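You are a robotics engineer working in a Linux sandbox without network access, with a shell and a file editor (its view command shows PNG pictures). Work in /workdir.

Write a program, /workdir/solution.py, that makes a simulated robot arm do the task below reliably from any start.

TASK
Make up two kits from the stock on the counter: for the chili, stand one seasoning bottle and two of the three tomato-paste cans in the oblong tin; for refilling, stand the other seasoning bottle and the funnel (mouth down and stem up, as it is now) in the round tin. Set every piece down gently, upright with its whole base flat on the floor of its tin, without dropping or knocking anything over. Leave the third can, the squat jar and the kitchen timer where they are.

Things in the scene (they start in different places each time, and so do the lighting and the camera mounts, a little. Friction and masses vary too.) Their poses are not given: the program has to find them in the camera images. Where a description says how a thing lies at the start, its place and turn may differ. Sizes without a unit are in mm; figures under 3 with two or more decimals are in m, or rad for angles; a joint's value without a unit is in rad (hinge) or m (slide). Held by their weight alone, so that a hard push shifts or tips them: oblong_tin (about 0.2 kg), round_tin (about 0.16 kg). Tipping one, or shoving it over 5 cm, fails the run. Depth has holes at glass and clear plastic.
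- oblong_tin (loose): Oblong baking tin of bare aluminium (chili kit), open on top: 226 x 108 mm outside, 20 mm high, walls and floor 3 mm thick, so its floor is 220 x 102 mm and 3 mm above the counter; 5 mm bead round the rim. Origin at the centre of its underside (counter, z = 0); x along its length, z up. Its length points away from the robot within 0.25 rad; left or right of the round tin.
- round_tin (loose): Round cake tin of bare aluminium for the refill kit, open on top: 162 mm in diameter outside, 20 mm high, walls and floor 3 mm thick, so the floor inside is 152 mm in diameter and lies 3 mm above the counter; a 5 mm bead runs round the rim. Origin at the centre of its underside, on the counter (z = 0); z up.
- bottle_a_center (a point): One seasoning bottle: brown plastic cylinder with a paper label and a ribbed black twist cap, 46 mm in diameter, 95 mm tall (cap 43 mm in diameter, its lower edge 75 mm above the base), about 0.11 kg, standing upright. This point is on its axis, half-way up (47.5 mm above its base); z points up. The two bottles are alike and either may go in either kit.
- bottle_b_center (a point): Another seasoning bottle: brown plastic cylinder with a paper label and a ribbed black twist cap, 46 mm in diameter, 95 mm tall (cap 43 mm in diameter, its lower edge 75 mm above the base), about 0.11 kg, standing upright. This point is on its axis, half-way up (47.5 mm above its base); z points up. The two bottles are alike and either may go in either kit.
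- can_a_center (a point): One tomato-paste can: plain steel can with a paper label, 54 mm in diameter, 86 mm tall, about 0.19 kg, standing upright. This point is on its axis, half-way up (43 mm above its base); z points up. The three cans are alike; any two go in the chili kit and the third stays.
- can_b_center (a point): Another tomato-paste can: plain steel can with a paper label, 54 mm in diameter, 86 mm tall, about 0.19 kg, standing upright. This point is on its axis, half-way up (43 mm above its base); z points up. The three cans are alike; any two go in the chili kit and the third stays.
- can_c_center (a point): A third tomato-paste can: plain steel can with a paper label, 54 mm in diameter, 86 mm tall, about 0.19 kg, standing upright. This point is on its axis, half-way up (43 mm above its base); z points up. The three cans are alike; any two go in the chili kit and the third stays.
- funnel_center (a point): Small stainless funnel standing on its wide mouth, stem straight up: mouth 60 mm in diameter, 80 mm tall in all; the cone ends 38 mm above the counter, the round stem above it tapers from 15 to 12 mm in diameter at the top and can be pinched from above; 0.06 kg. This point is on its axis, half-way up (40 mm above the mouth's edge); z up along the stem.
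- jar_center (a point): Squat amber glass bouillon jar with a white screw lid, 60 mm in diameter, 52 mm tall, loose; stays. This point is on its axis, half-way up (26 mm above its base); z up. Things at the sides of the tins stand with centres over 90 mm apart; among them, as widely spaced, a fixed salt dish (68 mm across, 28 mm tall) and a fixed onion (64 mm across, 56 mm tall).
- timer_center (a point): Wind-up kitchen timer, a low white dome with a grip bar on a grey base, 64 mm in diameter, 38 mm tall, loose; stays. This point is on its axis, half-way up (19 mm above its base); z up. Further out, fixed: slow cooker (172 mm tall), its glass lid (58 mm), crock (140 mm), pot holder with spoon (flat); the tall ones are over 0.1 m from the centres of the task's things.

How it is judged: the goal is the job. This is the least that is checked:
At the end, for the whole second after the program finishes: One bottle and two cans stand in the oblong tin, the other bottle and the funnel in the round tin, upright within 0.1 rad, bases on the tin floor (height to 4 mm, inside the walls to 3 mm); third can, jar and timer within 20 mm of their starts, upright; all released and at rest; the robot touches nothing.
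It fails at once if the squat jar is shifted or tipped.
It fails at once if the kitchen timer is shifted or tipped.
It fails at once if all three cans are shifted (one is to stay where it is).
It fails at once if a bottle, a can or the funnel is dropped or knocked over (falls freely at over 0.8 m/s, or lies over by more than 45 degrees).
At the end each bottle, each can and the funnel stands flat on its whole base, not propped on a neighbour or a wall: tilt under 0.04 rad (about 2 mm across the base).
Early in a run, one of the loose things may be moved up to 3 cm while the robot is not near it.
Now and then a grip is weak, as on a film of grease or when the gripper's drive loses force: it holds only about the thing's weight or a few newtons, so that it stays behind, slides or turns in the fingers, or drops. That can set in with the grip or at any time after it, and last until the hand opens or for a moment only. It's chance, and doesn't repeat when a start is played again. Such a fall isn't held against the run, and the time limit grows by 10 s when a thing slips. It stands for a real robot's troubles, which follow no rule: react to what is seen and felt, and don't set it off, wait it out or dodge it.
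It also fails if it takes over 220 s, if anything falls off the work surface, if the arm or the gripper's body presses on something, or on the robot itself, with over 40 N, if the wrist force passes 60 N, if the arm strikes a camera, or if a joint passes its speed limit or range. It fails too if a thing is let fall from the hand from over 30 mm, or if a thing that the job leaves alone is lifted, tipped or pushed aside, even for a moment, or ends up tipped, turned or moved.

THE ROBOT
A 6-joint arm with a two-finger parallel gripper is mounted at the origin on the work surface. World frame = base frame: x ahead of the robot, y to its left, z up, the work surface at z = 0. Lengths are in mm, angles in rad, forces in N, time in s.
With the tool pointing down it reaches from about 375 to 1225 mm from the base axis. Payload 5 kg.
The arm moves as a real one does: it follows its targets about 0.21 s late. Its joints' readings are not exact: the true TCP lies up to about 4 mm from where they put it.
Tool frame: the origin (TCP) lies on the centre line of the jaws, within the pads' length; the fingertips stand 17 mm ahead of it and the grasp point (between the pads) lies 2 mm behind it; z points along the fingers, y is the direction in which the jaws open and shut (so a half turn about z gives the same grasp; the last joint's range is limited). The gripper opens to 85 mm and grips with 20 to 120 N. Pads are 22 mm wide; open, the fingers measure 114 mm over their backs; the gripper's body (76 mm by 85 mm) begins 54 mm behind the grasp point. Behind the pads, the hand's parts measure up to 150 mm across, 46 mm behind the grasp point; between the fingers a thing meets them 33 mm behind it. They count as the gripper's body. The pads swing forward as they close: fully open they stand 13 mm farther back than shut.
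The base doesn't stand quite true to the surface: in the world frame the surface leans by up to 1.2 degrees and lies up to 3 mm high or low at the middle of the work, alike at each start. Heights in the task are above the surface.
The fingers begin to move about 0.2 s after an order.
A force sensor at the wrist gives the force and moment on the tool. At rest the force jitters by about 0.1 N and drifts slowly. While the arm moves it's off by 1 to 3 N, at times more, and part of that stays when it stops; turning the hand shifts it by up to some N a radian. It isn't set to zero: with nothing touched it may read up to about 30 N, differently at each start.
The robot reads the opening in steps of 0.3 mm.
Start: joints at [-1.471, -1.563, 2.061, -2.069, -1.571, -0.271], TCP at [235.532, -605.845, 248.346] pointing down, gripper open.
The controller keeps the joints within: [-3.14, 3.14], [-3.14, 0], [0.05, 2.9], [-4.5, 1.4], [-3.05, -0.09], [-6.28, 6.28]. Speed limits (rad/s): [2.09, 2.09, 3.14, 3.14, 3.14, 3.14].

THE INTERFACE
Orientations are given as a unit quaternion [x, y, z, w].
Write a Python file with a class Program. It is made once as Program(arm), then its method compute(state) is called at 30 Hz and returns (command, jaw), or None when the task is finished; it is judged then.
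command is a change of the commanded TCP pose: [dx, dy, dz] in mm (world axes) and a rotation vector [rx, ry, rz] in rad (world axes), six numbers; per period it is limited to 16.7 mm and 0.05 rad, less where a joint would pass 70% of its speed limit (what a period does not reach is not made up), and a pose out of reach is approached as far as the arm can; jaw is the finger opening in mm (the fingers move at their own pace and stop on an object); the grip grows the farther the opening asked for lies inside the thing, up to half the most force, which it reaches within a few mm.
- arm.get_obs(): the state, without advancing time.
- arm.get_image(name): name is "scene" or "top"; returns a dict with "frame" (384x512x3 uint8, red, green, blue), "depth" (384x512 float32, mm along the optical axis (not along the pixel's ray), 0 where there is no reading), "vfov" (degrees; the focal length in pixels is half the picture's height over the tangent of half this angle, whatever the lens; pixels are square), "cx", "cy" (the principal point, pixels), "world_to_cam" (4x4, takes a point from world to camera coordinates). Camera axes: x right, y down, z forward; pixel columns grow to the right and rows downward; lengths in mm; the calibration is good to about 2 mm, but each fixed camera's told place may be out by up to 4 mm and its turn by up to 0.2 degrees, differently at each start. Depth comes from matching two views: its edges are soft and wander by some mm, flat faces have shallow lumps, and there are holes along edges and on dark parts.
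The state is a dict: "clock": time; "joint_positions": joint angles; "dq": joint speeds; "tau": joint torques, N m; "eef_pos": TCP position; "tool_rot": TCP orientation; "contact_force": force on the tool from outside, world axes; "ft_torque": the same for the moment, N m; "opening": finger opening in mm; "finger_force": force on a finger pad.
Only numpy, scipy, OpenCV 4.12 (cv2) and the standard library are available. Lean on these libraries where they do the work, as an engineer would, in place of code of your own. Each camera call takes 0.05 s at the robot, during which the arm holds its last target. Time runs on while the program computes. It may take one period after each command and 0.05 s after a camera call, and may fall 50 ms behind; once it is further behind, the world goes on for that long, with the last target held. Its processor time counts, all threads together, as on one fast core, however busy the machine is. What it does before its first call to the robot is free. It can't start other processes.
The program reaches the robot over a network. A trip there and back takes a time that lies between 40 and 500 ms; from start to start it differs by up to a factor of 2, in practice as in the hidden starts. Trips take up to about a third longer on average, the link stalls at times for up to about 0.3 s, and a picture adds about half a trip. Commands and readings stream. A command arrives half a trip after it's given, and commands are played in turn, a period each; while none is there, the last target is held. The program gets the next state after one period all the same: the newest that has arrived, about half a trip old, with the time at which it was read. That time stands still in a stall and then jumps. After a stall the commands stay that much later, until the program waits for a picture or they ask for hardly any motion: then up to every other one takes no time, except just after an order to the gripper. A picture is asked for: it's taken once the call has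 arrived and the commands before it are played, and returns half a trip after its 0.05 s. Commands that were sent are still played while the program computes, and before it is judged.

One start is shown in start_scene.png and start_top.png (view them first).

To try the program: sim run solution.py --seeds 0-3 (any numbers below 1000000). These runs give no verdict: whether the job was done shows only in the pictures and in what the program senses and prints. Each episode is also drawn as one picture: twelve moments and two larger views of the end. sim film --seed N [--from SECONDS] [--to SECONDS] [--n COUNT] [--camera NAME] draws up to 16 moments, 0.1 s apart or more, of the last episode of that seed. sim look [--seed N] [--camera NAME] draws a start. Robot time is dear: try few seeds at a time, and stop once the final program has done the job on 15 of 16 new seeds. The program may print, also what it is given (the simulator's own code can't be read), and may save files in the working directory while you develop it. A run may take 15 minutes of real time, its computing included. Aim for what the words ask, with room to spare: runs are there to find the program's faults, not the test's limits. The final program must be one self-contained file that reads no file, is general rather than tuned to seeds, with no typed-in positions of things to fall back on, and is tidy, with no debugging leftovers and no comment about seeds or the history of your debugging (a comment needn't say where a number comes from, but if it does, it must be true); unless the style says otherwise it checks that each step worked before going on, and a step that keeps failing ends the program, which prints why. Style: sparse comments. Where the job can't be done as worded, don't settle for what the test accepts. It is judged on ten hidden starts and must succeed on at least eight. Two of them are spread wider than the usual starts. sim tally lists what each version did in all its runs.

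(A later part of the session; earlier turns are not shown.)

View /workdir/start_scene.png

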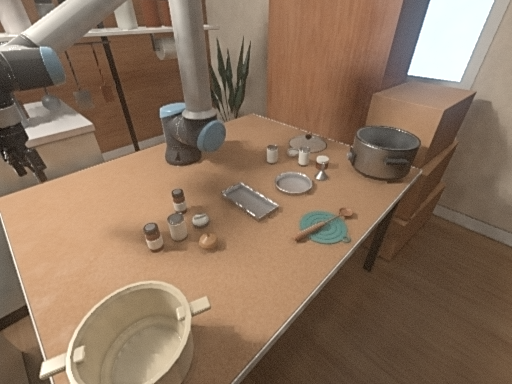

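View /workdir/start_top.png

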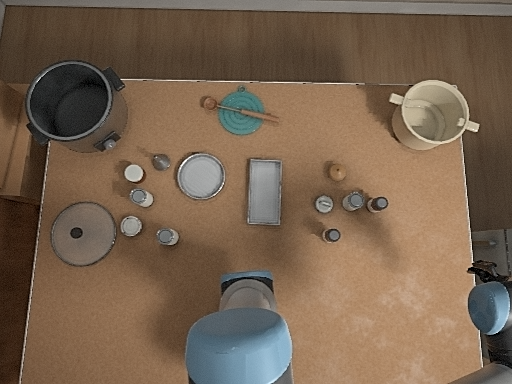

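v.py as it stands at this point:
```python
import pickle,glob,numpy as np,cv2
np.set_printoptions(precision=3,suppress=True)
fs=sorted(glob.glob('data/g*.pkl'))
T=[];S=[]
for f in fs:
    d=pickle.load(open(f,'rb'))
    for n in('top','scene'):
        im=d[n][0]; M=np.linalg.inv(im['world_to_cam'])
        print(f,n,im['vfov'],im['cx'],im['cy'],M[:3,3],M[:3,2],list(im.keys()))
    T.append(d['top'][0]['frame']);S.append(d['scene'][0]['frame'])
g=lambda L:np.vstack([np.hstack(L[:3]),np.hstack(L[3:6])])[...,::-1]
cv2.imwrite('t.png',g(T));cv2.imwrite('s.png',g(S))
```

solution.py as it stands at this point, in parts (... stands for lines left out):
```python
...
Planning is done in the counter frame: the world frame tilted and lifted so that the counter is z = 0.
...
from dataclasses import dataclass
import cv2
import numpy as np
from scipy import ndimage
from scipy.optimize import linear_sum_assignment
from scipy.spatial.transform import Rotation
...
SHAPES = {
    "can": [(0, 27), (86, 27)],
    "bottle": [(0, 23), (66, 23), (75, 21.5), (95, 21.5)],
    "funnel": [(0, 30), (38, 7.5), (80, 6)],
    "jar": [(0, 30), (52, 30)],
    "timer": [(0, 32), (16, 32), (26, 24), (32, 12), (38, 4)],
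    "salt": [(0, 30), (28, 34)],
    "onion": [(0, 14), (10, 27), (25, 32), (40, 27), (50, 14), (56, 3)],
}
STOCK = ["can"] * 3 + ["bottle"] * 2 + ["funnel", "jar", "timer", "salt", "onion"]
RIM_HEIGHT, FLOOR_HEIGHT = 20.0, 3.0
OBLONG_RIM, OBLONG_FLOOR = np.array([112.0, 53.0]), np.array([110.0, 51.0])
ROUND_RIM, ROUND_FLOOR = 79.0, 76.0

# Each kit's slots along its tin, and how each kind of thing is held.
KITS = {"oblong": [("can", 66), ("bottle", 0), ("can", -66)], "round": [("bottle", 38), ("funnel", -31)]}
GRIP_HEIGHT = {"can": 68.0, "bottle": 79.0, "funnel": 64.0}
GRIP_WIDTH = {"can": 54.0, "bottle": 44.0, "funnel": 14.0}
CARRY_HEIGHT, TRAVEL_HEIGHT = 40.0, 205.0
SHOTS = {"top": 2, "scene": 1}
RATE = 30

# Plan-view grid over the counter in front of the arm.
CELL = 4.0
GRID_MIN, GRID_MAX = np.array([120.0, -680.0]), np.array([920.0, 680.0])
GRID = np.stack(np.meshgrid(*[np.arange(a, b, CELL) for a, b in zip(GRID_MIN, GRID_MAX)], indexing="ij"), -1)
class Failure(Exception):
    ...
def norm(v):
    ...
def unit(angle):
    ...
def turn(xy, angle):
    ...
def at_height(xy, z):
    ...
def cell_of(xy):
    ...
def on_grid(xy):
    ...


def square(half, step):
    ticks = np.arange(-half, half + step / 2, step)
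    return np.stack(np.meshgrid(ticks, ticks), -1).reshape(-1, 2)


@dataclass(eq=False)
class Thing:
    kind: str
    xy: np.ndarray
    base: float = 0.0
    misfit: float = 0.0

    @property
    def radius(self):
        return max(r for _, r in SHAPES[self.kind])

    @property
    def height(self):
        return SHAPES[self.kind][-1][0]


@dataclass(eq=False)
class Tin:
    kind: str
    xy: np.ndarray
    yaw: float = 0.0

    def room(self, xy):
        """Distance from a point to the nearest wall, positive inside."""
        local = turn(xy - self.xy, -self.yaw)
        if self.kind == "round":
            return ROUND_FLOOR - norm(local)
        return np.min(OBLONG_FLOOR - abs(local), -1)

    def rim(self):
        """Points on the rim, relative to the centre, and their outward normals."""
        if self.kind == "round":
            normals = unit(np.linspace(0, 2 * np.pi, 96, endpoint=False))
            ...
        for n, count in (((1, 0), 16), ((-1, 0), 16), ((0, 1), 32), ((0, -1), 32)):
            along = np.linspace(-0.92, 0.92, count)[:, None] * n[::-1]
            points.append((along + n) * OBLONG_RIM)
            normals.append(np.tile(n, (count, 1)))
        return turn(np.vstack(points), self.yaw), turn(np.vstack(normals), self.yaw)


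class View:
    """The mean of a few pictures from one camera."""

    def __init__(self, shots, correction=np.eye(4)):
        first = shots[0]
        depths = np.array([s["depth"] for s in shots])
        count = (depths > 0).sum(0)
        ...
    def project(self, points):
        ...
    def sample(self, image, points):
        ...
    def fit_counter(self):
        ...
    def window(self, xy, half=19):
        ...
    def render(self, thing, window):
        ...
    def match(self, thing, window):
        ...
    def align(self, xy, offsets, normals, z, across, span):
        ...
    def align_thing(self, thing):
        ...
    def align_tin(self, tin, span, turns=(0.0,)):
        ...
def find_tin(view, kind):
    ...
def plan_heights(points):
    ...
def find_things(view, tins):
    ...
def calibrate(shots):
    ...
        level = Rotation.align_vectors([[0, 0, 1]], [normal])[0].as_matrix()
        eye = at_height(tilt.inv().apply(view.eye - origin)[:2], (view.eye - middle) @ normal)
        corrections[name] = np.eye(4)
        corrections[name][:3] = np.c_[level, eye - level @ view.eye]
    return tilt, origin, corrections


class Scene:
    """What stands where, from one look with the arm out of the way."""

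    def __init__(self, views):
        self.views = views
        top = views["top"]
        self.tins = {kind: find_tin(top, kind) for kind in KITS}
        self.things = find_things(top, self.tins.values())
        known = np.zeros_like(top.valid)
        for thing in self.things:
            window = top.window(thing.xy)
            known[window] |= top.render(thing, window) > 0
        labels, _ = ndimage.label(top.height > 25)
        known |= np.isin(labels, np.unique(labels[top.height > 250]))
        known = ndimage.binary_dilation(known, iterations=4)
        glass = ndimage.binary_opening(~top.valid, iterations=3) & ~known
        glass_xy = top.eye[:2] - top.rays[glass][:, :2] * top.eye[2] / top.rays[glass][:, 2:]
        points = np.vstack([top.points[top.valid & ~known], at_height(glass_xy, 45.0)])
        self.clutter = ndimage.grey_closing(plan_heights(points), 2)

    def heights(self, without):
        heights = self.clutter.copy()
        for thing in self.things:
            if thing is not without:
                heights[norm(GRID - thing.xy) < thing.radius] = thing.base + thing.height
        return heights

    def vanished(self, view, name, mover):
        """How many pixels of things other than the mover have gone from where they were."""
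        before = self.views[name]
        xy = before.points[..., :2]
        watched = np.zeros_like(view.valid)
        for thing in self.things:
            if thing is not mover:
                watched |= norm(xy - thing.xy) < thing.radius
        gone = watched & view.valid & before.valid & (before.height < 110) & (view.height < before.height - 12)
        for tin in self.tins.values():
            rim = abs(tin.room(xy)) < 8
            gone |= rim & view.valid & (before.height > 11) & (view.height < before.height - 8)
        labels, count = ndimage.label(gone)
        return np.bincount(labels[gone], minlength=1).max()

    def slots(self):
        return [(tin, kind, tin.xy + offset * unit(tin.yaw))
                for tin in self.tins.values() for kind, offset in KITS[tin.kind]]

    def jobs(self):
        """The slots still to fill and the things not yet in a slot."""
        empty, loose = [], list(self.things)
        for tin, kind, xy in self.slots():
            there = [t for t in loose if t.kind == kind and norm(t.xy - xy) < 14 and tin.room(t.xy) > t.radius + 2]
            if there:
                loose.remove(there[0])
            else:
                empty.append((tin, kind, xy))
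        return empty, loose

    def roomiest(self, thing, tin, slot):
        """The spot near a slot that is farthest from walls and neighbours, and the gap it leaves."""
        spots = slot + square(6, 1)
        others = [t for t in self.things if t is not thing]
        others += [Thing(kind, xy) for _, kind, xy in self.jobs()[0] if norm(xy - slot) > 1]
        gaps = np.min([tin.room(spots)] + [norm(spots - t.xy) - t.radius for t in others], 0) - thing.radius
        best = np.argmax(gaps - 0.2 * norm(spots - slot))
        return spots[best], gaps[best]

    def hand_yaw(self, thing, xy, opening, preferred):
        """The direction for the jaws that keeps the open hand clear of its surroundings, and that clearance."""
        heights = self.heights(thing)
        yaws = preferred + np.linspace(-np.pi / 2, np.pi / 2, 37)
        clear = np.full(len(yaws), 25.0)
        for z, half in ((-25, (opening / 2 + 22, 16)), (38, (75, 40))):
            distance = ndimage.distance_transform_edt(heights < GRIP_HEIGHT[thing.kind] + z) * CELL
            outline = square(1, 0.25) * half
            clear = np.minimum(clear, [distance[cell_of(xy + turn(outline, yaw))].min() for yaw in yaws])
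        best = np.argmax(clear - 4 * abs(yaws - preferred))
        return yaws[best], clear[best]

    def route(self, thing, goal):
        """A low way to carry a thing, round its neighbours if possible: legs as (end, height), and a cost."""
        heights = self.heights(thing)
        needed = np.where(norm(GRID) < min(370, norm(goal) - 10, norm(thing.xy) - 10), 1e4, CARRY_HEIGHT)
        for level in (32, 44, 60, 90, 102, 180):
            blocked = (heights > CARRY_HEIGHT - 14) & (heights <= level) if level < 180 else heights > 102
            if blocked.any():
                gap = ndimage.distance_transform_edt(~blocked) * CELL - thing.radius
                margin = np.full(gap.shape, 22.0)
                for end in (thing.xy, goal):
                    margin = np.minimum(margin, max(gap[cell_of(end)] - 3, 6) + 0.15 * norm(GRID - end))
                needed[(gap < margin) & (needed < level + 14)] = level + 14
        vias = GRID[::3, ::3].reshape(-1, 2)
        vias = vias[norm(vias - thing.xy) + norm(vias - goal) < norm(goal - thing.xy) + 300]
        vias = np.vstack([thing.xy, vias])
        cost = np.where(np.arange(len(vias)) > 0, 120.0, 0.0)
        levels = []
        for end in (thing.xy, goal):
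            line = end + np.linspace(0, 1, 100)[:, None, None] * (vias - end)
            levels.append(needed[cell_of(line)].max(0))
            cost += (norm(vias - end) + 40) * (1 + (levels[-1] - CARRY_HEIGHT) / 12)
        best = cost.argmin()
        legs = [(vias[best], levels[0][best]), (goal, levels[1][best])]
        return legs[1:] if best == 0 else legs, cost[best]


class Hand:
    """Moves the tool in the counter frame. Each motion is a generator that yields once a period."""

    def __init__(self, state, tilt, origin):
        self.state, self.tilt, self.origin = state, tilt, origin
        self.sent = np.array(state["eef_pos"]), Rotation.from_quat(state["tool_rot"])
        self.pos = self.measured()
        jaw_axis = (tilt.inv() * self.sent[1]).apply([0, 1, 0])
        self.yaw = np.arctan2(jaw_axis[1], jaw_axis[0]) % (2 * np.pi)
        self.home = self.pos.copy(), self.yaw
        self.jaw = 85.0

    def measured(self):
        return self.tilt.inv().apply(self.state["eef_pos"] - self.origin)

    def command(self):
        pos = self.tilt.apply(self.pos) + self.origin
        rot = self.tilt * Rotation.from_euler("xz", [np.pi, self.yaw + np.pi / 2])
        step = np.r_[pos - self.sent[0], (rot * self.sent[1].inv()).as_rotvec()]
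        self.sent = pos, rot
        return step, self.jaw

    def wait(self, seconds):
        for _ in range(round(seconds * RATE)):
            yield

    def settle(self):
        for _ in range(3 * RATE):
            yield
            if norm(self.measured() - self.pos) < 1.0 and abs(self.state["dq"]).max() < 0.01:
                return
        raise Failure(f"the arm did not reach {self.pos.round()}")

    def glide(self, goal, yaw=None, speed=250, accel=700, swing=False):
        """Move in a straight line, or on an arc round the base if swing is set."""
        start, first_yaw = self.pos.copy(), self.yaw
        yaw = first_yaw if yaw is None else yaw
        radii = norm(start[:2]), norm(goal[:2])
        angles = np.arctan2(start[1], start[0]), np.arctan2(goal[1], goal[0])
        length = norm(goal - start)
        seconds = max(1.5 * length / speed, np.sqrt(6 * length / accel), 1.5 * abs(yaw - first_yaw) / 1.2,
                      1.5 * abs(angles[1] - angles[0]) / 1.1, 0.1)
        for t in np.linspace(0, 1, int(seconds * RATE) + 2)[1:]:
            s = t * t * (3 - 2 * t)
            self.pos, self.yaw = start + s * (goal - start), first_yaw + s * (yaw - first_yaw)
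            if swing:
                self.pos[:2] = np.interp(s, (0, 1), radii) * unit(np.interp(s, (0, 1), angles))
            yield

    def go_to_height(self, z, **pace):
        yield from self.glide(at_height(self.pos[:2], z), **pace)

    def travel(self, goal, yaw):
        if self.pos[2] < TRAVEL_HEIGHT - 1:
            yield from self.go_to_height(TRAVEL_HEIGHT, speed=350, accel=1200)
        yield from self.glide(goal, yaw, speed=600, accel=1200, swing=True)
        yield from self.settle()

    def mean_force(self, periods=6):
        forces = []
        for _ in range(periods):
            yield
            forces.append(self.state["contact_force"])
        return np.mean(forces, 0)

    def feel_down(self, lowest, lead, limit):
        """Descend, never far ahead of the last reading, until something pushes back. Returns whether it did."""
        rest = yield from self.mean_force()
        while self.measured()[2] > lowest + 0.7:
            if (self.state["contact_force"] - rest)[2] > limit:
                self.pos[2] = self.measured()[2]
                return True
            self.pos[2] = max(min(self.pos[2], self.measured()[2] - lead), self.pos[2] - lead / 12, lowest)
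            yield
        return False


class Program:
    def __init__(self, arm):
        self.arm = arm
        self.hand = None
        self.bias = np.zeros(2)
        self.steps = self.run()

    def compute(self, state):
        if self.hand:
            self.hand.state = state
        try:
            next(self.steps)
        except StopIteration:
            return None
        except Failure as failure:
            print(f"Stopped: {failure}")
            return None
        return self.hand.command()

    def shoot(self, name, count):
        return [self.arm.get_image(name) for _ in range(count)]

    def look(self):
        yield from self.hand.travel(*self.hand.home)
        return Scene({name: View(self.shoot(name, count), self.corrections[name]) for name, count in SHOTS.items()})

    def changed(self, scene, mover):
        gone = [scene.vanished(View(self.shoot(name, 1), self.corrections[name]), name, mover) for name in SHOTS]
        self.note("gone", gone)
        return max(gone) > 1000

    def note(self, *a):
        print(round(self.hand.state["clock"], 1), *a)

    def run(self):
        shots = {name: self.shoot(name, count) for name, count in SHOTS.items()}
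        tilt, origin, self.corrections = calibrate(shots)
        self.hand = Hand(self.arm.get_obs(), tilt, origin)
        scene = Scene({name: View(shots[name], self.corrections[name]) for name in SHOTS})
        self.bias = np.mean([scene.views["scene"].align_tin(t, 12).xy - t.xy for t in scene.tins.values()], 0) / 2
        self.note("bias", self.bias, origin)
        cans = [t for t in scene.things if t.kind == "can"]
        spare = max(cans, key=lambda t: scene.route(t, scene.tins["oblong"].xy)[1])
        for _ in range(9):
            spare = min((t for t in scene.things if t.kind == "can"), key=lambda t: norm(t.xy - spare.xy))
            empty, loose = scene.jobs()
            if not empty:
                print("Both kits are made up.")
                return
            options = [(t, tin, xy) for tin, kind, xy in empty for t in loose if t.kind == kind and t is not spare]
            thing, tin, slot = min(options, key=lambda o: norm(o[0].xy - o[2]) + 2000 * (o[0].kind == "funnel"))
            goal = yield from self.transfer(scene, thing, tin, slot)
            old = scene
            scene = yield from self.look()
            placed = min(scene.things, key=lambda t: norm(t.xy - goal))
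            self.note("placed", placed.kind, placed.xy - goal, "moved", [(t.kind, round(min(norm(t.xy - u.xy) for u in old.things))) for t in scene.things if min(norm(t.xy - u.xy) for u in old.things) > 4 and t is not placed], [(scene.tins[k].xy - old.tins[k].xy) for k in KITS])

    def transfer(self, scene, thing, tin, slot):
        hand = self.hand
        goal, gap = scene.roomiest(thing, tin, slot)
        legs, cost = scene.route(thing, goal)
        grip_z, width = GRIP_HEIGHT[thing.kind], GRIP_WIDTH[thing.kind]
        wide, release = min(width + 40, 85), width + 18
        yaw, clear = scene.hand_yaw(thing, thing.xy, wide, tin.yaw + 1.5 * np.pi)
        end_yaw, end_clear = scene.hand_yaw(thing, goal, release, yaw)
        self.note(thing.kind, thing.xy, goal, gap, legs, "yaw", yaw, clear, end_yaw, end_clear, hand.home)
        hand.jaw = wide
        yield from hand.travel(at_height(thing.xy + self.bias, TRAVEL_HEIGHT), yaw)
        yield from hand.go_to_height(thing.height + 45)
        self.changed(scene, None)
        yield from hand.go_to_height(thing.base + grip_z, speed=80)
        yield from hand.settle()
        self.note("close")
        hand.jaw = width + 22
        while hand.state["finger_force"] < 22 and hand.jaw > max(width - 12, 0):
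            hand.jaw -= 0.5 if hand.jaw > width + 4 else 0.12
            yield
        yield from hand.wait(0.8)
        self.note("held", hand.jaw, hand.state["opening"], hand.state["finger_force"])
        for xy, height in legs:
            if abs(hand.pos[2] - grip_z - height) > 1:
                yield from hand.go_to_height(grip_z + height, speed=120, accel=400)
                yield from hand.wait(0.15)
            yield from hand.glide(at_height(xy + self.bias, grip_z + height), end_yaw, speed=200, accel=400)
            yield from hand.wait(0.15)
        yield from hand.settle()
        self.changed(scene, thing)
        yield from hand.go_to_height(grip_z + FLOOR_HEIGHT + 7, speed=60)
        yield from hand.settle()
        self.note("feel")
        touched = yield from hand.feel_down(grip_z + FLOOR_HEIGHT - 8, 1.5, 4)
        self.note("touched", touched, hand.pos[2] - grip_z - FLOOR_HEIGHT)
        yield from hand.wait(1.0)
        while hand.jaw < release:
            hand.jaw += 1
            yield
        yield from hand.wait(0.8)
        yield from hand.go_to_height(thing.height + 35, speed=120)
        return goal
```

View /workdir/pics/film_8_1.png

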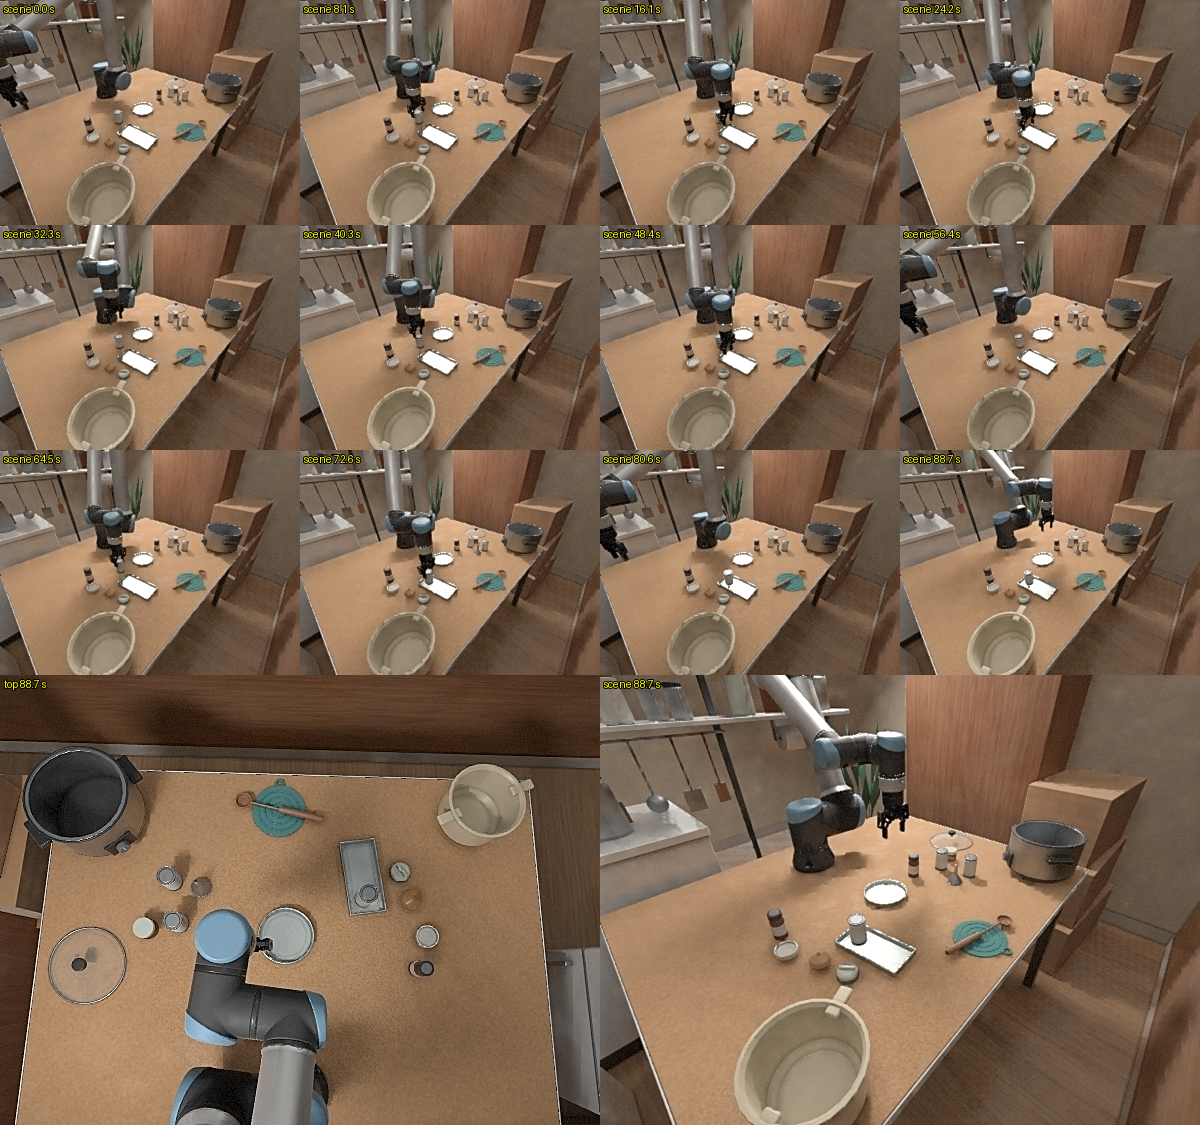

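```bash
cd /workdir; cat > v4.py <<'E'
import pickle,glob,time
from solution import *
L=pickle.load(open(glob.glob('data/r*3316.pkl')[0],'rb'))['img']
print([(round(t,1),n) for t,n,_ in L])
sh={'top':[L[0][2],L[1][2]],'scene':[L[2][2]]}
tilt,o,C=calibrate(sh);V={n:View(sh[n],C[n]) for n in sh}
rows=[]
for t,n,im in L[3:7]:
    v=View([im],C[n]);d=v.height-V[n].height;d[~(v.valid&V[n].valid)]=0
    h=cv2.applyColorMap(np.uint8(np.clip((d+25)/50,0,1)*255),cv2.COLORMAP_TURBO)
    rows.append(np.hstack([im['frame'][...,::-1],h])[100:290])
cv2.imwrite('t.png',cv2.resize(np.vstack(rows),None,fx=1.7,fy=1.7))
E
python3 v4.py
```

View /workdir/t.png

```text
[(0.2, 'top'), (0.5, 'top'), (0.9, 'scene'), (5.4, 'top'), (5.8, 'scene'), (14.9, 'top'), (15.3, 'scene'), (28.4, 'top'), (28.7, 'top'), (29.0, 'scene'), (33.0, 'top'), (33.5, 'scene'), (42.6, 'top'), (43.0, 'scene'), (55.9, 'top'), (56.2, 'top'), (56.5, 'scene'), (60.4, 'top'), (60.9, 'scene'), (70.0, 'top'), (70.4, 'scene'), (80.8, 'top'), (81.1, 'top'), (81.5, 'scene')]
```

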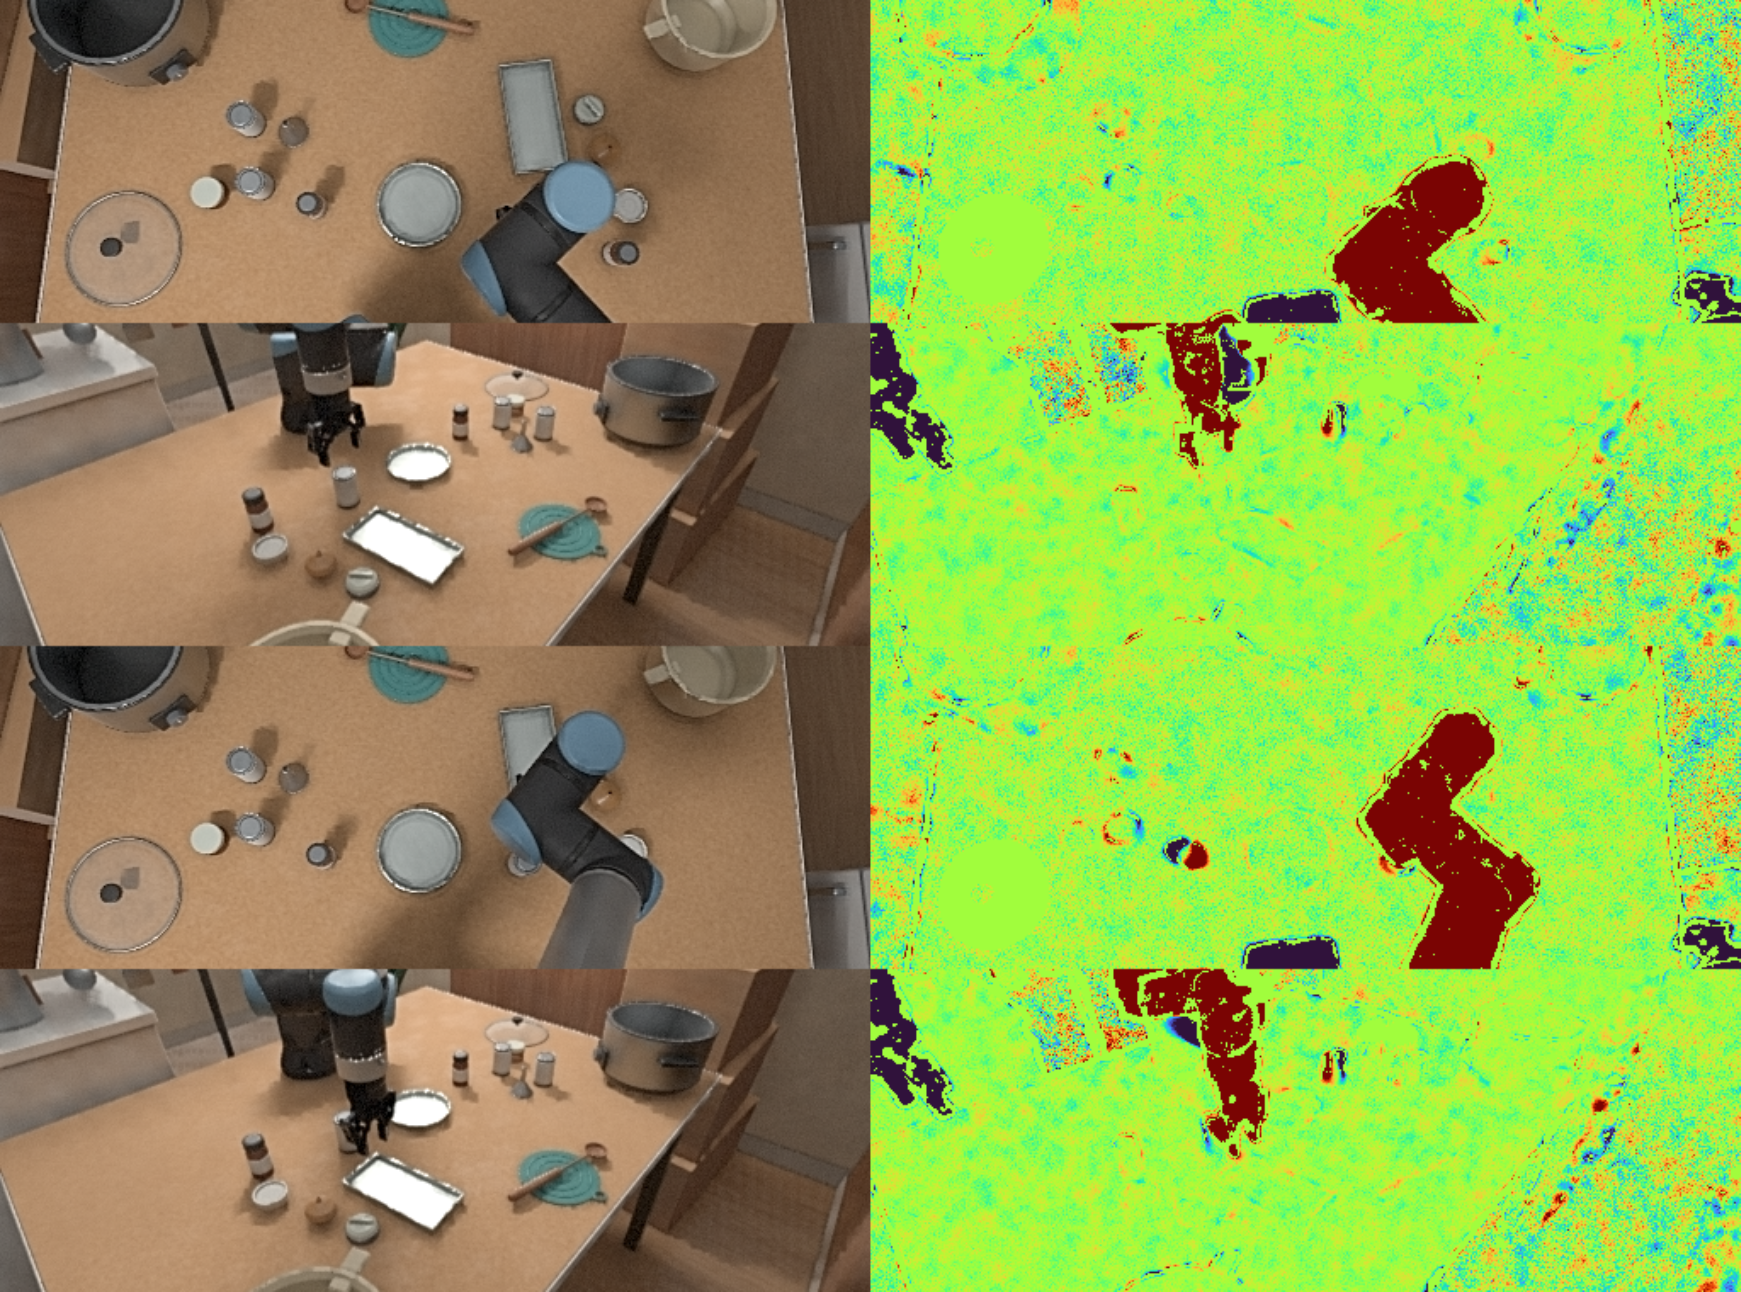

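```bash
cd /workdir; python3 - <<'E'
s=open('solution.py').read()
s=s[:s.index('class Scene:')]
s=s.replace('''GRIP_HEIGHT = {"can": 68.0, "bottle": 79.0, "funnel": 64.0}''','''GRIP_HEIGHT = {"can": 68.0, "bottle": 79.0, "funnel": 65.0}''')
s=s.replace('''CARRY_HEIGHT, TRAVEL_HEIGHT = 40.0, 205.0
''','''FIRM_GRIP = 25.0
# A thing that has slid to the fingertips hangs lower by up to SAG and must still clear what is under it.
SAG = 33.0
CARRY_HEIGHT, TRAVEL_HEIGHT = RIM_HEIGHT + SAG, 205.0
''')
s+='''class Scene:
    """What stands where, from one look with the arm out of the way."""

    def __init__(self, views):
        self.views = views
        top = views["top"]
        self.tins = {kind: find_tin(top, kind) for kind in KITS}
        self.things = find_things(top, self.tins.values())
        known = np.zeros_like(top.valid)
        for thing in self.things:
            window = top.window(thing.xy)
            known[window] |= top.render(thing, window) > 0
        labels, _ = ndimage.label(top.height > 25)
        arm = np.isin(labels, np.unique(labels[top.height > 250]))
        known = ndimage.binary_dilation(known | arm, iterations=4)
        glass = top.rays[ndimage.binary_opening(~top.valid, iterations=3) & ~known]
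        glass = at_height(top.eye[:2] - glass[:, :2] * top.eye[2] / glass[:, 2:], 58.0)
        self.clutter = ndimage.grey_closing(plan_heights(np.vstack([top.points[top.valid & ~known], glass])), 2)

    def heights(self, without):
        heights = self.clutter.copy()
        for thing in self.things:
            if thing is not without:
                heights[norm(GRID - thing.xy) < thing.radius] = thing.base + thing.height
        return heights

    def change(self, name, view, watched):
        """The largest share of a watched item's pixels that have changed depth, where the arm does not hide them."""
        before = self.views[name]
        old, new = (cv2.medianBlur(v.depth, 3) for v in (before, view))
        hidden = ndimage.binary_dilation((new < old - 50) & (view.height > 35), iterations=3) | ~view.valid
        kernel = np.ones((3, 3))
        differs = (cv2.erode(new, kernel) > old + 5) | (cv2.dilate(new, kernel) < old - 5)
        raised = before.valid & ~hidden & (before.height > 10) & (before.height < 105)
        xy, differs = before.points[raised][:, :2], differs[raised]
        masks = [abs(item.room(xy)) < 9 if isinstance(item, Tin) else norm(xy - item.xy) < item.radius + 6
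                 for item in watched]
        return [differs[mask].sum() / max(mask.sum(), 60) for mask in masks]

    def jobs(self):
        """The slots still to fill and the things not yet in a slot."""
        empty, loose = [], list(self.things)
        for tin in self.tins.values():
            for kind, offset in KITS[tin.kind]:
                slot = Slot(tin, kind, offset)
                there = [t for t in loose if t.kind == kind and norm(t.xy - slot.xy) < 12
                         and tin.room(t.xy) > t.radius + 3]
                if there:
                    loose.remove(there[0])
                else:
                    empty.append(slot)
        return empty, loose

    def roomiest(self, thing, slot):
        """The spot near a slot that is farthest from walls and neighbours, and the gap it leaves."""
        spots = slot.xy + square(5, 1)
        others = [t for t in self.things if t is not thing]
        others += [Thing(s.kind, s.xy) for s in self.jobs()[0] if norm(s.xy - slot.xy) > 1]
        gaps = np.min([slot.tin.room(spots)] + [norm(spots - t.xy) - t.radius for t in others], 0) - thing.radius
        best = np.argmax(gaps - 0.2 * norm(spots - slot.xy))
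        return spots[best], gaps[best]

    def hand_yaw(self, thing, xy, opening, preferred):
        """The direction for the jaws that keeps the open hand clear of its surroundings, and that clearance."""
        heights = self.heights(thing)
        yaws = preferred + np.linspace(-np.pi / 2, np.pi / 2, 37)
        clear = np.full(len(yaws), 22.0)
        for z, half in ((-25, (opening / 2 + 22, 16)), (38, (75, 40))):
            distance = ndimage.distance_transform_edt(heights < GRIP_HEIGHT[thing.kind] + z) * CELL
            outline = square(1, 0.25) * half
            clear = np.minimum(clear, [distance[cell_of(xy + turn(outline, yaw))].min() for yaw in yaws])
        best = np.argmax(clear - 4 * abs(yaws - preferred))
        return yaws[best], clear[best]

    def carry_heights(self, thing, goal):
        """How high the thing's base has to be over each grid cell on its way to the goal."""
        heights = self.heights(thing)
        too_near = norm(GRID) < min(360, norm(goal) - 15, norm(thing.xy) - 15)
        needed = np.where(too_near, 1e3, CARRY_HEIGHT)
        for low, high in ((25, 40), (40, 60), (60, 100), (100, 180)):
            blocked = (heights > low) & (heights <= high)
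            if blocked.any():
                gap = ndimage.distance_transform_edt(~blocked) * CELL - thing.radius
                margin = np.full(gap.shape, 24.0)
                for end in (thing.xy, goal):
                    margin = np.minimum(margin, max(gap[cell_of(end)] - 4, 4) + 0.2 * norm(GRID - end))
                needed = np.maximum(needed, (gap < margin) * (high + SAG))
        return needed

    def route(self, thing, goal):
        """A low way to carry a thing, round its neighbours if possible: legs as (end, height), and a cost."""
        needed = self.carry_heights(thing, goal)
        vias = GRID[::4, ::4].reshape(-1, 2)
        vias = vias[norm(vias - thing.xy) + norm(vias - goal) < norm(goal - thing.xy) + 300]
        vias = np.vstack([thing.xy, vias])
        cost = np.where(np.arange(len(vias)) > 0, 120.0, 0.0)
        levels = []
        for end in (thing.xy, goal):
            line = end + np.linspace(0, 1, 100)[:, None, None] * (vias - end)
            levels.append(needed[cell_of(line)].max(0))
            cost += (norm(vias - end) + 40) * (1 + (levels[-1] - CARRY_HEIGHT) / 12)
        best = cost.argmin()
        legs = [(vias[best], levels[0][best]), (goal, levels[1][best])]
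        return legs[1:] if best == 0 else legs, cost[best]

    def footing(self, thing):
        """For each grid cell, the height of the level floor a thing could be stood on there, or nan."""
        gap = ndimage.distance_transform_edt(self.heights(thing) < 10) * CELL
        room = np.max([tin.room(GRID) for tin in self.tins.values()], 0)
        free = (gap > thing.radius + 24) & (room < -thing.radius - 16)
        return np.where(free | (norm(GRID - thing.xy) < 6), 0.0, np.nan)


class Hand:
    """Moves the tool in the counter frame. Each motion is a generator that yields once a period."""

    def __init__(self, state, tilt, origin):
        self.state, self.tilt, self.origin = state, tilt, origin
        self.resync()
        jaw_axis = (tilt.inv() * self.sent[1]).apply([0, 1, 0])
        self.yaw = np.arctan2(jaw_axis[1], jaw_axis[0]) % (2 * np.pi)
        self.home = self.pos.copy(), self.yaw
        self.jaw = 85.0

    def measured(self):
        return self.tilt.inv().apply(self.state["eef_pos"] - self.origin)

    def resync(self):
        self.sent = np.array(self.state["eef_pos"]), Rotation.from_quat(self.state["tool_rot"])
        self.pos = self.measured()

    def command(self):
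        pos = self.tilt.apply(self.pos) + self.origin
        rot = self.tilt * Rotation.from_euler("xz", [np.pi, self.yaw + np.pi / 2])
        step = np.r_[pos - self.sent[0], (rot * self.sent[1].inv()).as_rotvec()]
        self.sent = pos, rot
        return step, self.jaw

    def wait(self, seconds):
        for _ in range(round(seconds * RATE)):
            yield

    def settle(self):
        goal = self.pos.copy()
        for _ in range(3):
            for _ in range(2 * RATE):
                yield
                if norm(self.measured() - goal) < 1.5 and abs(self.state["dq"]).max() < 0.015:
                    return
            self.resync()
            yield from self.glide(goal, speed=50)
        raise Failure(f"the arm does not reach {goal.round()}")

    def glide(self, goal, yaw=None, speed=250, accel=700, swing=False):
        """Move in a straight line, or on an arc round the base if swing is set."""
        start, first_yaw = self.pos.copy(), self.yaw
        yaw = first_yaw if yaw is None else yaw
        radii = norm(start[:2]), norm(goal[:2])
        angles = np.arctan2(start[1], start[0]), np.arctan2(goal[1], goal[0])
        sweep = abs(angles[1] - angles[0])
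        length = norm([sweep * max(radii), radii[1] - radii[0], goal[2] - start[2]]) if swing else norm(goal - start)
        seconds = max(1.5 * length / speed, np.sqrt(6 * length / accel), 1.3 * abs(yaw - first_yaw), 1.4 * sweep,
                      0.9 * abs(yaw - first_yaw - angles[1] + angles[0]), 0.1)
        for t in np.linspace(0, 1, int(seconds * RATE) + 2)[1:]:
            s = t * t * (3 - 2 * t)
            self.pos, self.yaw = start + s * (goal - start), first_yaw + s * (yaw - first_yaw)
            if swing:
                self.pos[:2] = np.interp(s, (0, 1), radii) * unit(np.interp(s, (0, 1), angles))
            yield

    def go_to_height(self, z, **pace):
        yield from self.glide(at_height(self.pos[:2], z), **pace)

    def travel(self, goal, yaw):
        if self.pos[2] < TRAVEL_HEIGHT - 1:
            yield from self.go_to_height(TRAVEL_HEIGHT, speed=300, accel=1000)
        yield from self.glide(goal, yaw, speed=490, accel=1200, swing=True)

    def feel_down(self, lowest, slow_below=-np.inf):
        """Descend, never far ahead of the last reading, until something pushes back. Returns whether it did."""
        forces = []
        for _ in range(5):
            yield
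            forces.append(self.state["contact_force"][2])
        while (z := self.measured()[2]) > lowest + 0.7:
            if self.state["contact_force"][2] > np.mean(forces) + 4.5:
                self.pos[2] = z
                return True
            lead = 1.5 if z < slow_below else 3.5
            self.pos[2] = max(min(self.pos[2], z - lead), self.pos[2] - lead / 8, lowest)
            yield
            forces.append(np.mean(forces))
            if len(forces) > 25 * RATE:
                raise Failure("the arm does not come down")
        return False

    def move_jaw(self, opening, speed):
        for jaw in np.linspace(self.jaw, opening, int(abs(opening - self.jaw) / speed * RATE) + 2):
            self.jaw = jaw
            yield

    def grip(self, width):
        """Close gently on a thing. Returns whether it is held firmly and is as wide as expected."""
        self.jaw = min(self.jaw, width + 16)
        yield from self.wait(0.2)
        yield from self.move_jaw(width - 6, 20)
        firm = 0
        for _ in range(2 * RATE):
            yield
            firm = firm + 1 if self.firm() else 0
            if firm > 8:
                return abs(self.state["opening"] - width) < 5
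        return False

    def firm(self):
        return self.state["finger_force"] > FIRM_GRIP

    def empty(self):
        return self.state["opening"] < self.jaw + 1 and self.state["finger_force"] < 1

    def release(self, opening):
        yield from self.move_jaw(opening, 40)
        for _ in range(3 * RATE):
            yield
            if self.state["opening"] > opening - 2:
                return
        raise Failure("the fingers do not open")


class Offset:
    """A Kalman filter for what has to be added to a seen position to get the hand there."""

    def __init__(self, xy):
        self.xy, self.covariance = xy, np.diag([15.0, 16.0])

    def spread(self):
        return np.sqrt(np.linalg.eigvalsh(self.covariance)[-1])

    def jaw_yaw(self):
        """The least certain direction: the jaws centre a thing along it."""
        x, y = np.linalg.eigh(self.covariance)[1][:, -1]
        return np.pi + np.arctan2(y, x) % np.pi

    def update(self, miss, pick_yaw, place_yaw):
        """Learn from how far a thing stands from its goal. Its offset across the pads was carried along."""
        model = np.eye(2) - np.outer(unit(place_yaw + np.pi / 2), unit(pick_yaw + np.pi / 2))
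        gain = self.covariance @ model.T @ np.linalg.inv(model @ self.covariance @ model.T + 2 * np.eye(2))
        self.xy = self.xy - gain @ miss
        self.covariance = (np.eye(2) - gain @ model) @ self.covariance


class Program:
    def __init__(self, arm):
        self.arm = arm
        self.hand = self.scene = self.offset = self.corrections = self.spare = None
        self.alarms = 0
        self.steps = self.run()

    def compute(self, state):
        if self.hand:
            self.hand.state = state
        try:
            next(self.steps)
        except StopIteration:
            return None
        except Failure as failure:
            print(f"Stopped: {failure}.")
            return None
        return self.hand.command()

    def report(self, text):
        print(f"{self.hand.state['clock']:5.1f} s  {text}")

    def run(self):
        shots = {name: self.shoot(name, count) for name, count in SHOTS.items()}
        tilt, origin, self.corrections = calibrate(shots)
        self.hand = Hand(self.arm.get_obs(), tilt, origin)
        self.scene = Scene({name: View(shots[name], self.corrections[name]) for name in SHOTS})
        disagreement = [self.scene.views["scene"].align_tin(tin, 12).xy - tin.xy for tin in self.scene.tins.values()]
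        self.offset = Offset(np.mean(disagreement, 0) / 2)
        setbacks = 0
        while empty := self.scene.jobs()[0]:
            if job := self.choose():
                yield from self.transfer(*job)
            else:
                yield from self.look()
            setbacks = 0 if len(self.scene.jobs()[0]) < len(empty) else setbacks + 1
            if setbacks > 5:
                missing = ", ".join(f"{slot.kind} in the {slot.tin.kind} tin" for slot in empty)
                reason = "it keeps going wrong" if job else "none is seen standing where it can be taken"
                raise Failure(f"no {missing}: {reason}")
        self.report("both kits are made up")

    def shoot(self, name, count):
        return [self.arm.get_image(name) for _ in range(count)]

    def view(self, name, count=1):
        return View(self.shoot(name, count), self.corrections[name])

    def look(self):
        yield from self.hand.travel(*self.hand.home)
        yield from self.hand.wait(0.2)
        self.scene = Scene({name: self.view(name, count) for name, count in SHOTS.items()})

    def disturbed(self, watched, cameras=tuple(SHOTS)):
        if self.alarms >= 4:
            return False
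        change = np.max([self.scene.change(name, self.view(name), watched) for name in cameras], 0)
        print("   change", watched[change.argmax()].kind, np.sort(change)[-2:] * 100)  #DEV
        if change.max() < 0.2:
            return False
        self.alarms += 1
        self.report(f"the {watched[change.argmax()].kind} has moved")
        return True

    def choose(self):
        """The next thing to move and its slot, or None."""
        scene = self.scene
        empty, loose = scene.jobs()
        cans = [t for t in loose if t.kind == "can"]
        if self.spare is None:
            if len(cans) < 3:
                return None
            self.spare = max(cans, key=lambda t: scene.route(t, scene.tins["oblong"].xy)[1]).xy
        loose = [t for t in loose if t.kind in GRIP_HEIGHT and not (t.kind == "can" and norm(t.xy - self.spare) < 45)]
        cost = np.full((len(loose), len(empty)), 1e6)
        for i, j in np.ndindex(cost.shape):
            if loose[i].kind == empty[j].kind:
                goal, gap = scene.roomiest(loose[i], empty[j])
                if gap > 5:
                    cost[i, j] = scene.route(loose[i], goal)[1]
        pairs = [pair for pair in zip(*linear_sum_assignment(cost)) if cost[pair] < 1e6]
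        if not pairs:
            return None
        # The funnel's thin stem has to wait until the hand's offset is well known.
        wait = 1e4 * (self.offset.spread() > 2)
        i, j = min(pairs, key=lambda pair: cost[pair] + wait * (loose[pair[0]].kind == "funnel"))
        return loose[i], empty[j]

    def transfer(self, thing, slot):
        """One try at moving a thing to its slot. Ends with a fresh look."""
        hand, scene = self.hand, self.scene
        width = GRIP_WIDTH[thing.kind]
        wide, narrow = min(width + 40, 85), width + 20
        goal, _ = scene.roomiest(thing, slot)
        legs, _ = scene.route(thing, goal)
        pick_yaw, clear = scene.hand_yaw(thing, thing.xy, wide, self.offset.jaw_yaw())
        place_yaw, clear2 = scene.hand_yaw(thing, goal, narrow, pick_yaw)
        footing = scene.footing(thing)
        print("  ", thing.kind, thing.xy, goal, legs, "yaw %.2f %.2f" % (pick_yaw, place_yaw), clear, clear2, self.offset.xy, [(t.kind[0], round(float(t.misfit))) for t in scene.things])  #DEV
        placed = False
        if (yield from self.pick(thing, pick_yaw, wide)):
            if (yield from self.carry(thing, legs, place_yaw, footing)):
                if self.disturbed([slot.tin], ["scene"]):
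                    goal = yield from self.follow_tin(thing, slot)
                placed = yield from self.set_down(thing, FLOOR_HEIGHT)
            else:
                self.report(f"the {thing.kind} slipped")
                yield from self.set_down(thing, 0.0)
            yield from hand.release(narrow)
        yield from hand.go_to_height(hand.pos[2] + 40, speed=120)
        yield from self.look()
        misses = [t.xy - goal for t in self.scene.things if t.kind == thing.kind and norm(t.xy - goal) < 14]
        print("   moved", [(t.kind, t.xy, round(d)) for t in self.scene.things if (d := min(norm(t.xy - u.xy) for u in scene.things)) > 4], [norm(scene.tins[k].xy - self.scene.tins[k].xy).round() for k in KITS], misses, len(self.scene.things))  #DEV
        if placed and misses:
            self.offset.update(misses[0], pick_yaw, place_yaw)
            self.report(f"{thing.kind} set down in the {slot.tin.kind} tin, {norm(misses[0]):.0f} mm off its mark")

    def pick(self, thing, yaw, opening):
        """Get a firm grip on a thing. Returns False, with the fingers open, if that fails."""
        hand = self.hand
        others = [item for item in [*self.scene.things, *self.scene.tins.values()] if item is not thing]
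        top = thing.base + thing.height
        hand.jaw = opening
        yield from hand.travel(at_height(thing.xy + self.offset.xy, TRAVEL_HEIGHT), yaw)
        yield from hand.wait(0.1)
        if self.disturbed(others + [thing]):
            return False
        # The open fingertips are 4 to 17 mm below the tool point, so they could only land on the thing in this band.
        tips = np.interp(opening, (0, 55, 85), (17, 13, 4))
        yield from hand.go_to_height(top + tips + 8, speed=150)
        yield from hand.settle()
        if (yield from hand.feel_down(top + tips - 7)):
            self.report(f"the fingers met something above the {thing.kind}")
            return False
        yield from hand.go_to_height(thing.base + GRIP_HEIGHT[thing.kind], speed=60)
        yield from hand.settle()
        if self.disturbed(others):
            return False
        for _ in range(3):
            if (yield from hand.grip(GRIP_WIDTH[thing.kind])):
                print("   grip", hand.state["opening"], hand.state["finger_force"], hand.state["clock"])  #DEV
                return True
            missed = hand.empty()
            self.report(f"poor grip on the {thing.kind}: {hand.state['finger_force']:.0f} N at "
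                        f"{hand.state['opening']:.0f} mm")
            yield from hand.release(opening)
            if missed:
                break
        return False

    def carry(self, thing, legs, yaw, footing):
        """Returns False if the grip gave way, having stopped where the thing is lost or can be stood."""
        hand = self.hand

        def motion():
            for xy, height in legs:
                z = GRIP_HEIGHT[thing.kind] + height
                if abs(hand.pos[2] - z) > 1:
                    yield from hand.go_to_height(z, speed=120, accel=400)
                    yield from hand.wait(0.15)
                yield from hand.glide(at_height(xy + self.offset.xy, z), yaw, speed=220, accel=400)
                yield from hand.wait(0.15)

        for _ in motion():
            yield
            can_stop = np.isfinite(footing[cell_of(hand.pos[:2] - self.offset.xy)])
            if hand.empty() or (can_stop and not hand.firm()):
                return False
        return True

    def follow_tin(self, thing, slot):
        """Look again with the thing in hand and come back over its slot. Returns the new goal."""
        yield from self.look()
        goal, _ = self.scene.roomiest(thing, Slot(self.scene.tins[slot.tin.kind], slot.kind, slot.offset))
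        yaw, _ = self.scene.hand_yaw(thing, goal, GRIP_WIDTH[thing.kind] + 20, 1.5 * np.pi)
        yield from self.hand.travel(at_height(goal + self.offset.xy, TRAVEL_HEIGHT), yaw)
        return goal

    def set_down(self, thing, floor):
        """Lower the thing until it stands. Returns whether it was still held firmly then."""
        hand = self.hand
        seat = GRIP_HEIGHT[thing.kind] + floor
        if hand.pos[2] > seat + SAG + 3 and not hand.empty():
            yield from hand.go_to_height(seat + SAG + 3, speed=100)
        yield from hand.settle()
        if hand.empty():
            return False
        touched = yield from hand.feel_down(seat - 8, slow_below=seat + 7)
        print("   touch", touched, round(hand.pos[2] - seat, 1), hand.state["finger_force"], hand.state["clock"])  #DEV
        yield from hand.wait(0.3)
        return touched and hand.firm()
'''
s=s.replace('''class View:''','''@dataclass(eq=False)
class Slot:
    tin: Tin
    kind: str
    offset: float

    @property
    def xy(self):
        return self.tin.xy + self.offset * unit(self.tin.yaw)


class View:''')
open('work.py','w').write(s)
E
cat > mk.sh <<'E'
cat work.py tail.py > dev.py; grep -v '#DEV' work.py > solution.py
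E
cat > go.sh <<'E'
sh mk.sh; sim run dev.py --seeds $1 | sed 's/array//g;s/np.float64//g' | tee -a runs.log
E
sh mk.sh; cat > v5.py <<'E'
import pickle,glob,time
from solution import *
np.set_printoptions(precision=0,suppress=True,linewidth=200)
def test(sh,rest):
    tilt,o,C=calibrate(sh);sc=Scene({n:View(sh[n],C[n]) for n in sh});W=sc.things+list(sc.tins.values())
    print([w.kind for w in W])
    for n,im in rest: print(n,np.array(sc.change(n,View([im],C[n]),W))*100)
for f in glob.glob('data/r*331?.pkl'):
    L=pickle.load(open(f,'rb'))['img']
    test({'top':[L[0][2],L[1][2]],'scene':[L[2][2]]},[x[1:] for x in L[3:7]])
for f in sorted(glob.glob('data/g*.pkl')):
    d=pickle.load(open(f,'rb'));test({n:d[n][:c] for n,c in SHOTS.items()},[(n,d[n][3]) for n in SHOTS])
E
python3 v5.py
```

```text
['can', 'can', 'bottle', 'salt', 'funnel', 'bottle', 'onion', 'jar', 'can', 'timer', 'oblong', 'round']
top [1. 0. 5. 0. 0. 5. 0. 2. 1. 0. 0. 0.]
scene [ 3.  0. 42.  0.  2.  0.  2.  0.  0.  0.  0.  0.]
top [ 1.  0. 51.  0.  1.  2.  0.  0.  0.  0.  0.  0.]
scene [ 0. 97. 49.  2.  3.  1.  1.  0.  3.  0.  0.  0.]
['bottle', 'can', 'bottle', 'salt', 'jar', 'can', 'onion', 'funnel', 'can', 'timer', 'oblong', 'round']
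top [10.  0.  4.  0.  3.  0.  1.  0.  1.  0.  0.  0.]
scene [ 0.  2. 29.  0.  0.  2.  0.  3.  3.  0.  0.  1.]
top [ 0.  0. 63.  0.  0.  3.  3.  0.  2.  0.  0.  0.]
scene [ 1. 28. 43.  0.  0.  6.  0.  7.  1.  0.  0.  0.]
['funnel', 'timer', 'can', 'bottle', 'bottle', 'salt', 'onion', 'can', 'can', 'jar', 'oblong', 'round']
top [0. 0. 0. 0. 4. 0. 0. 0. 1. 0. 0. 0.]
scene [0. 0. 0. 0. 1. 0. 0. 1. 1. 1. 0. 0.]
['timer', 'salt', 'bottle', 'onion', 'jar', 'can', 'funnel', 'can', 'bottle', 'can', 'oblong', 'round']
top [0. 0. 3. 0. 1. 1. 0. 5. 0. 2. 0. 0.]
scene [ 0.  0.  1.  2.  1.  0.  6. 15.  0.  1.  0.  0.]
['can', 'can', 'bottle', 'salt', 'funnel', 'bottle', 'onion', 'jar', 'can', 'timer', 'oblong', 'round']
top [2. 1. 2. 0. 0. 0. 0. 2. 1. 0. 0. 0.]
scene [1. 0. 0. 0. 7. 1. 0. 0. 1. 0. 0. 0.]
['bottle', 'can', 'bottle', 'salt', 'jar', 'can', 'onion', 'funnel', 'can', 'timer', 'oblong', 'round']
top [3. 6. 3. 0. 0. 0. 0. 1. 1. 0. 0. 0.]
scene [1. 2. 3. 0. 0. 0. 0. 5. 3. 0. 0. 0.]
['can', 'timer', 'jar', 'salt', 'can', 'onion', 'funnel', 'can', 'bottle', 'bottle', 'oblong', 'round']
top [1. 0. 0. 0. 0. 0. 0. 3. 2. 2. 0. 0.]
scene [0. 0. 0. 0. 0. 3. 0. 0. 3. 0. 1. 0.]
['bottle', 'onion', 'funnel', 'can', 'can', 'can', 'jar', 'bottle', 'timer', 'salt', 'oblong', 'round']
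top [5. 0. 0. 2. 1. 0. 0. 8. 0. 0. 0. 0.]
scene [0. 0. 3. 1. 5. 0. 5. 5. 0. 1. 0. 0.]
```

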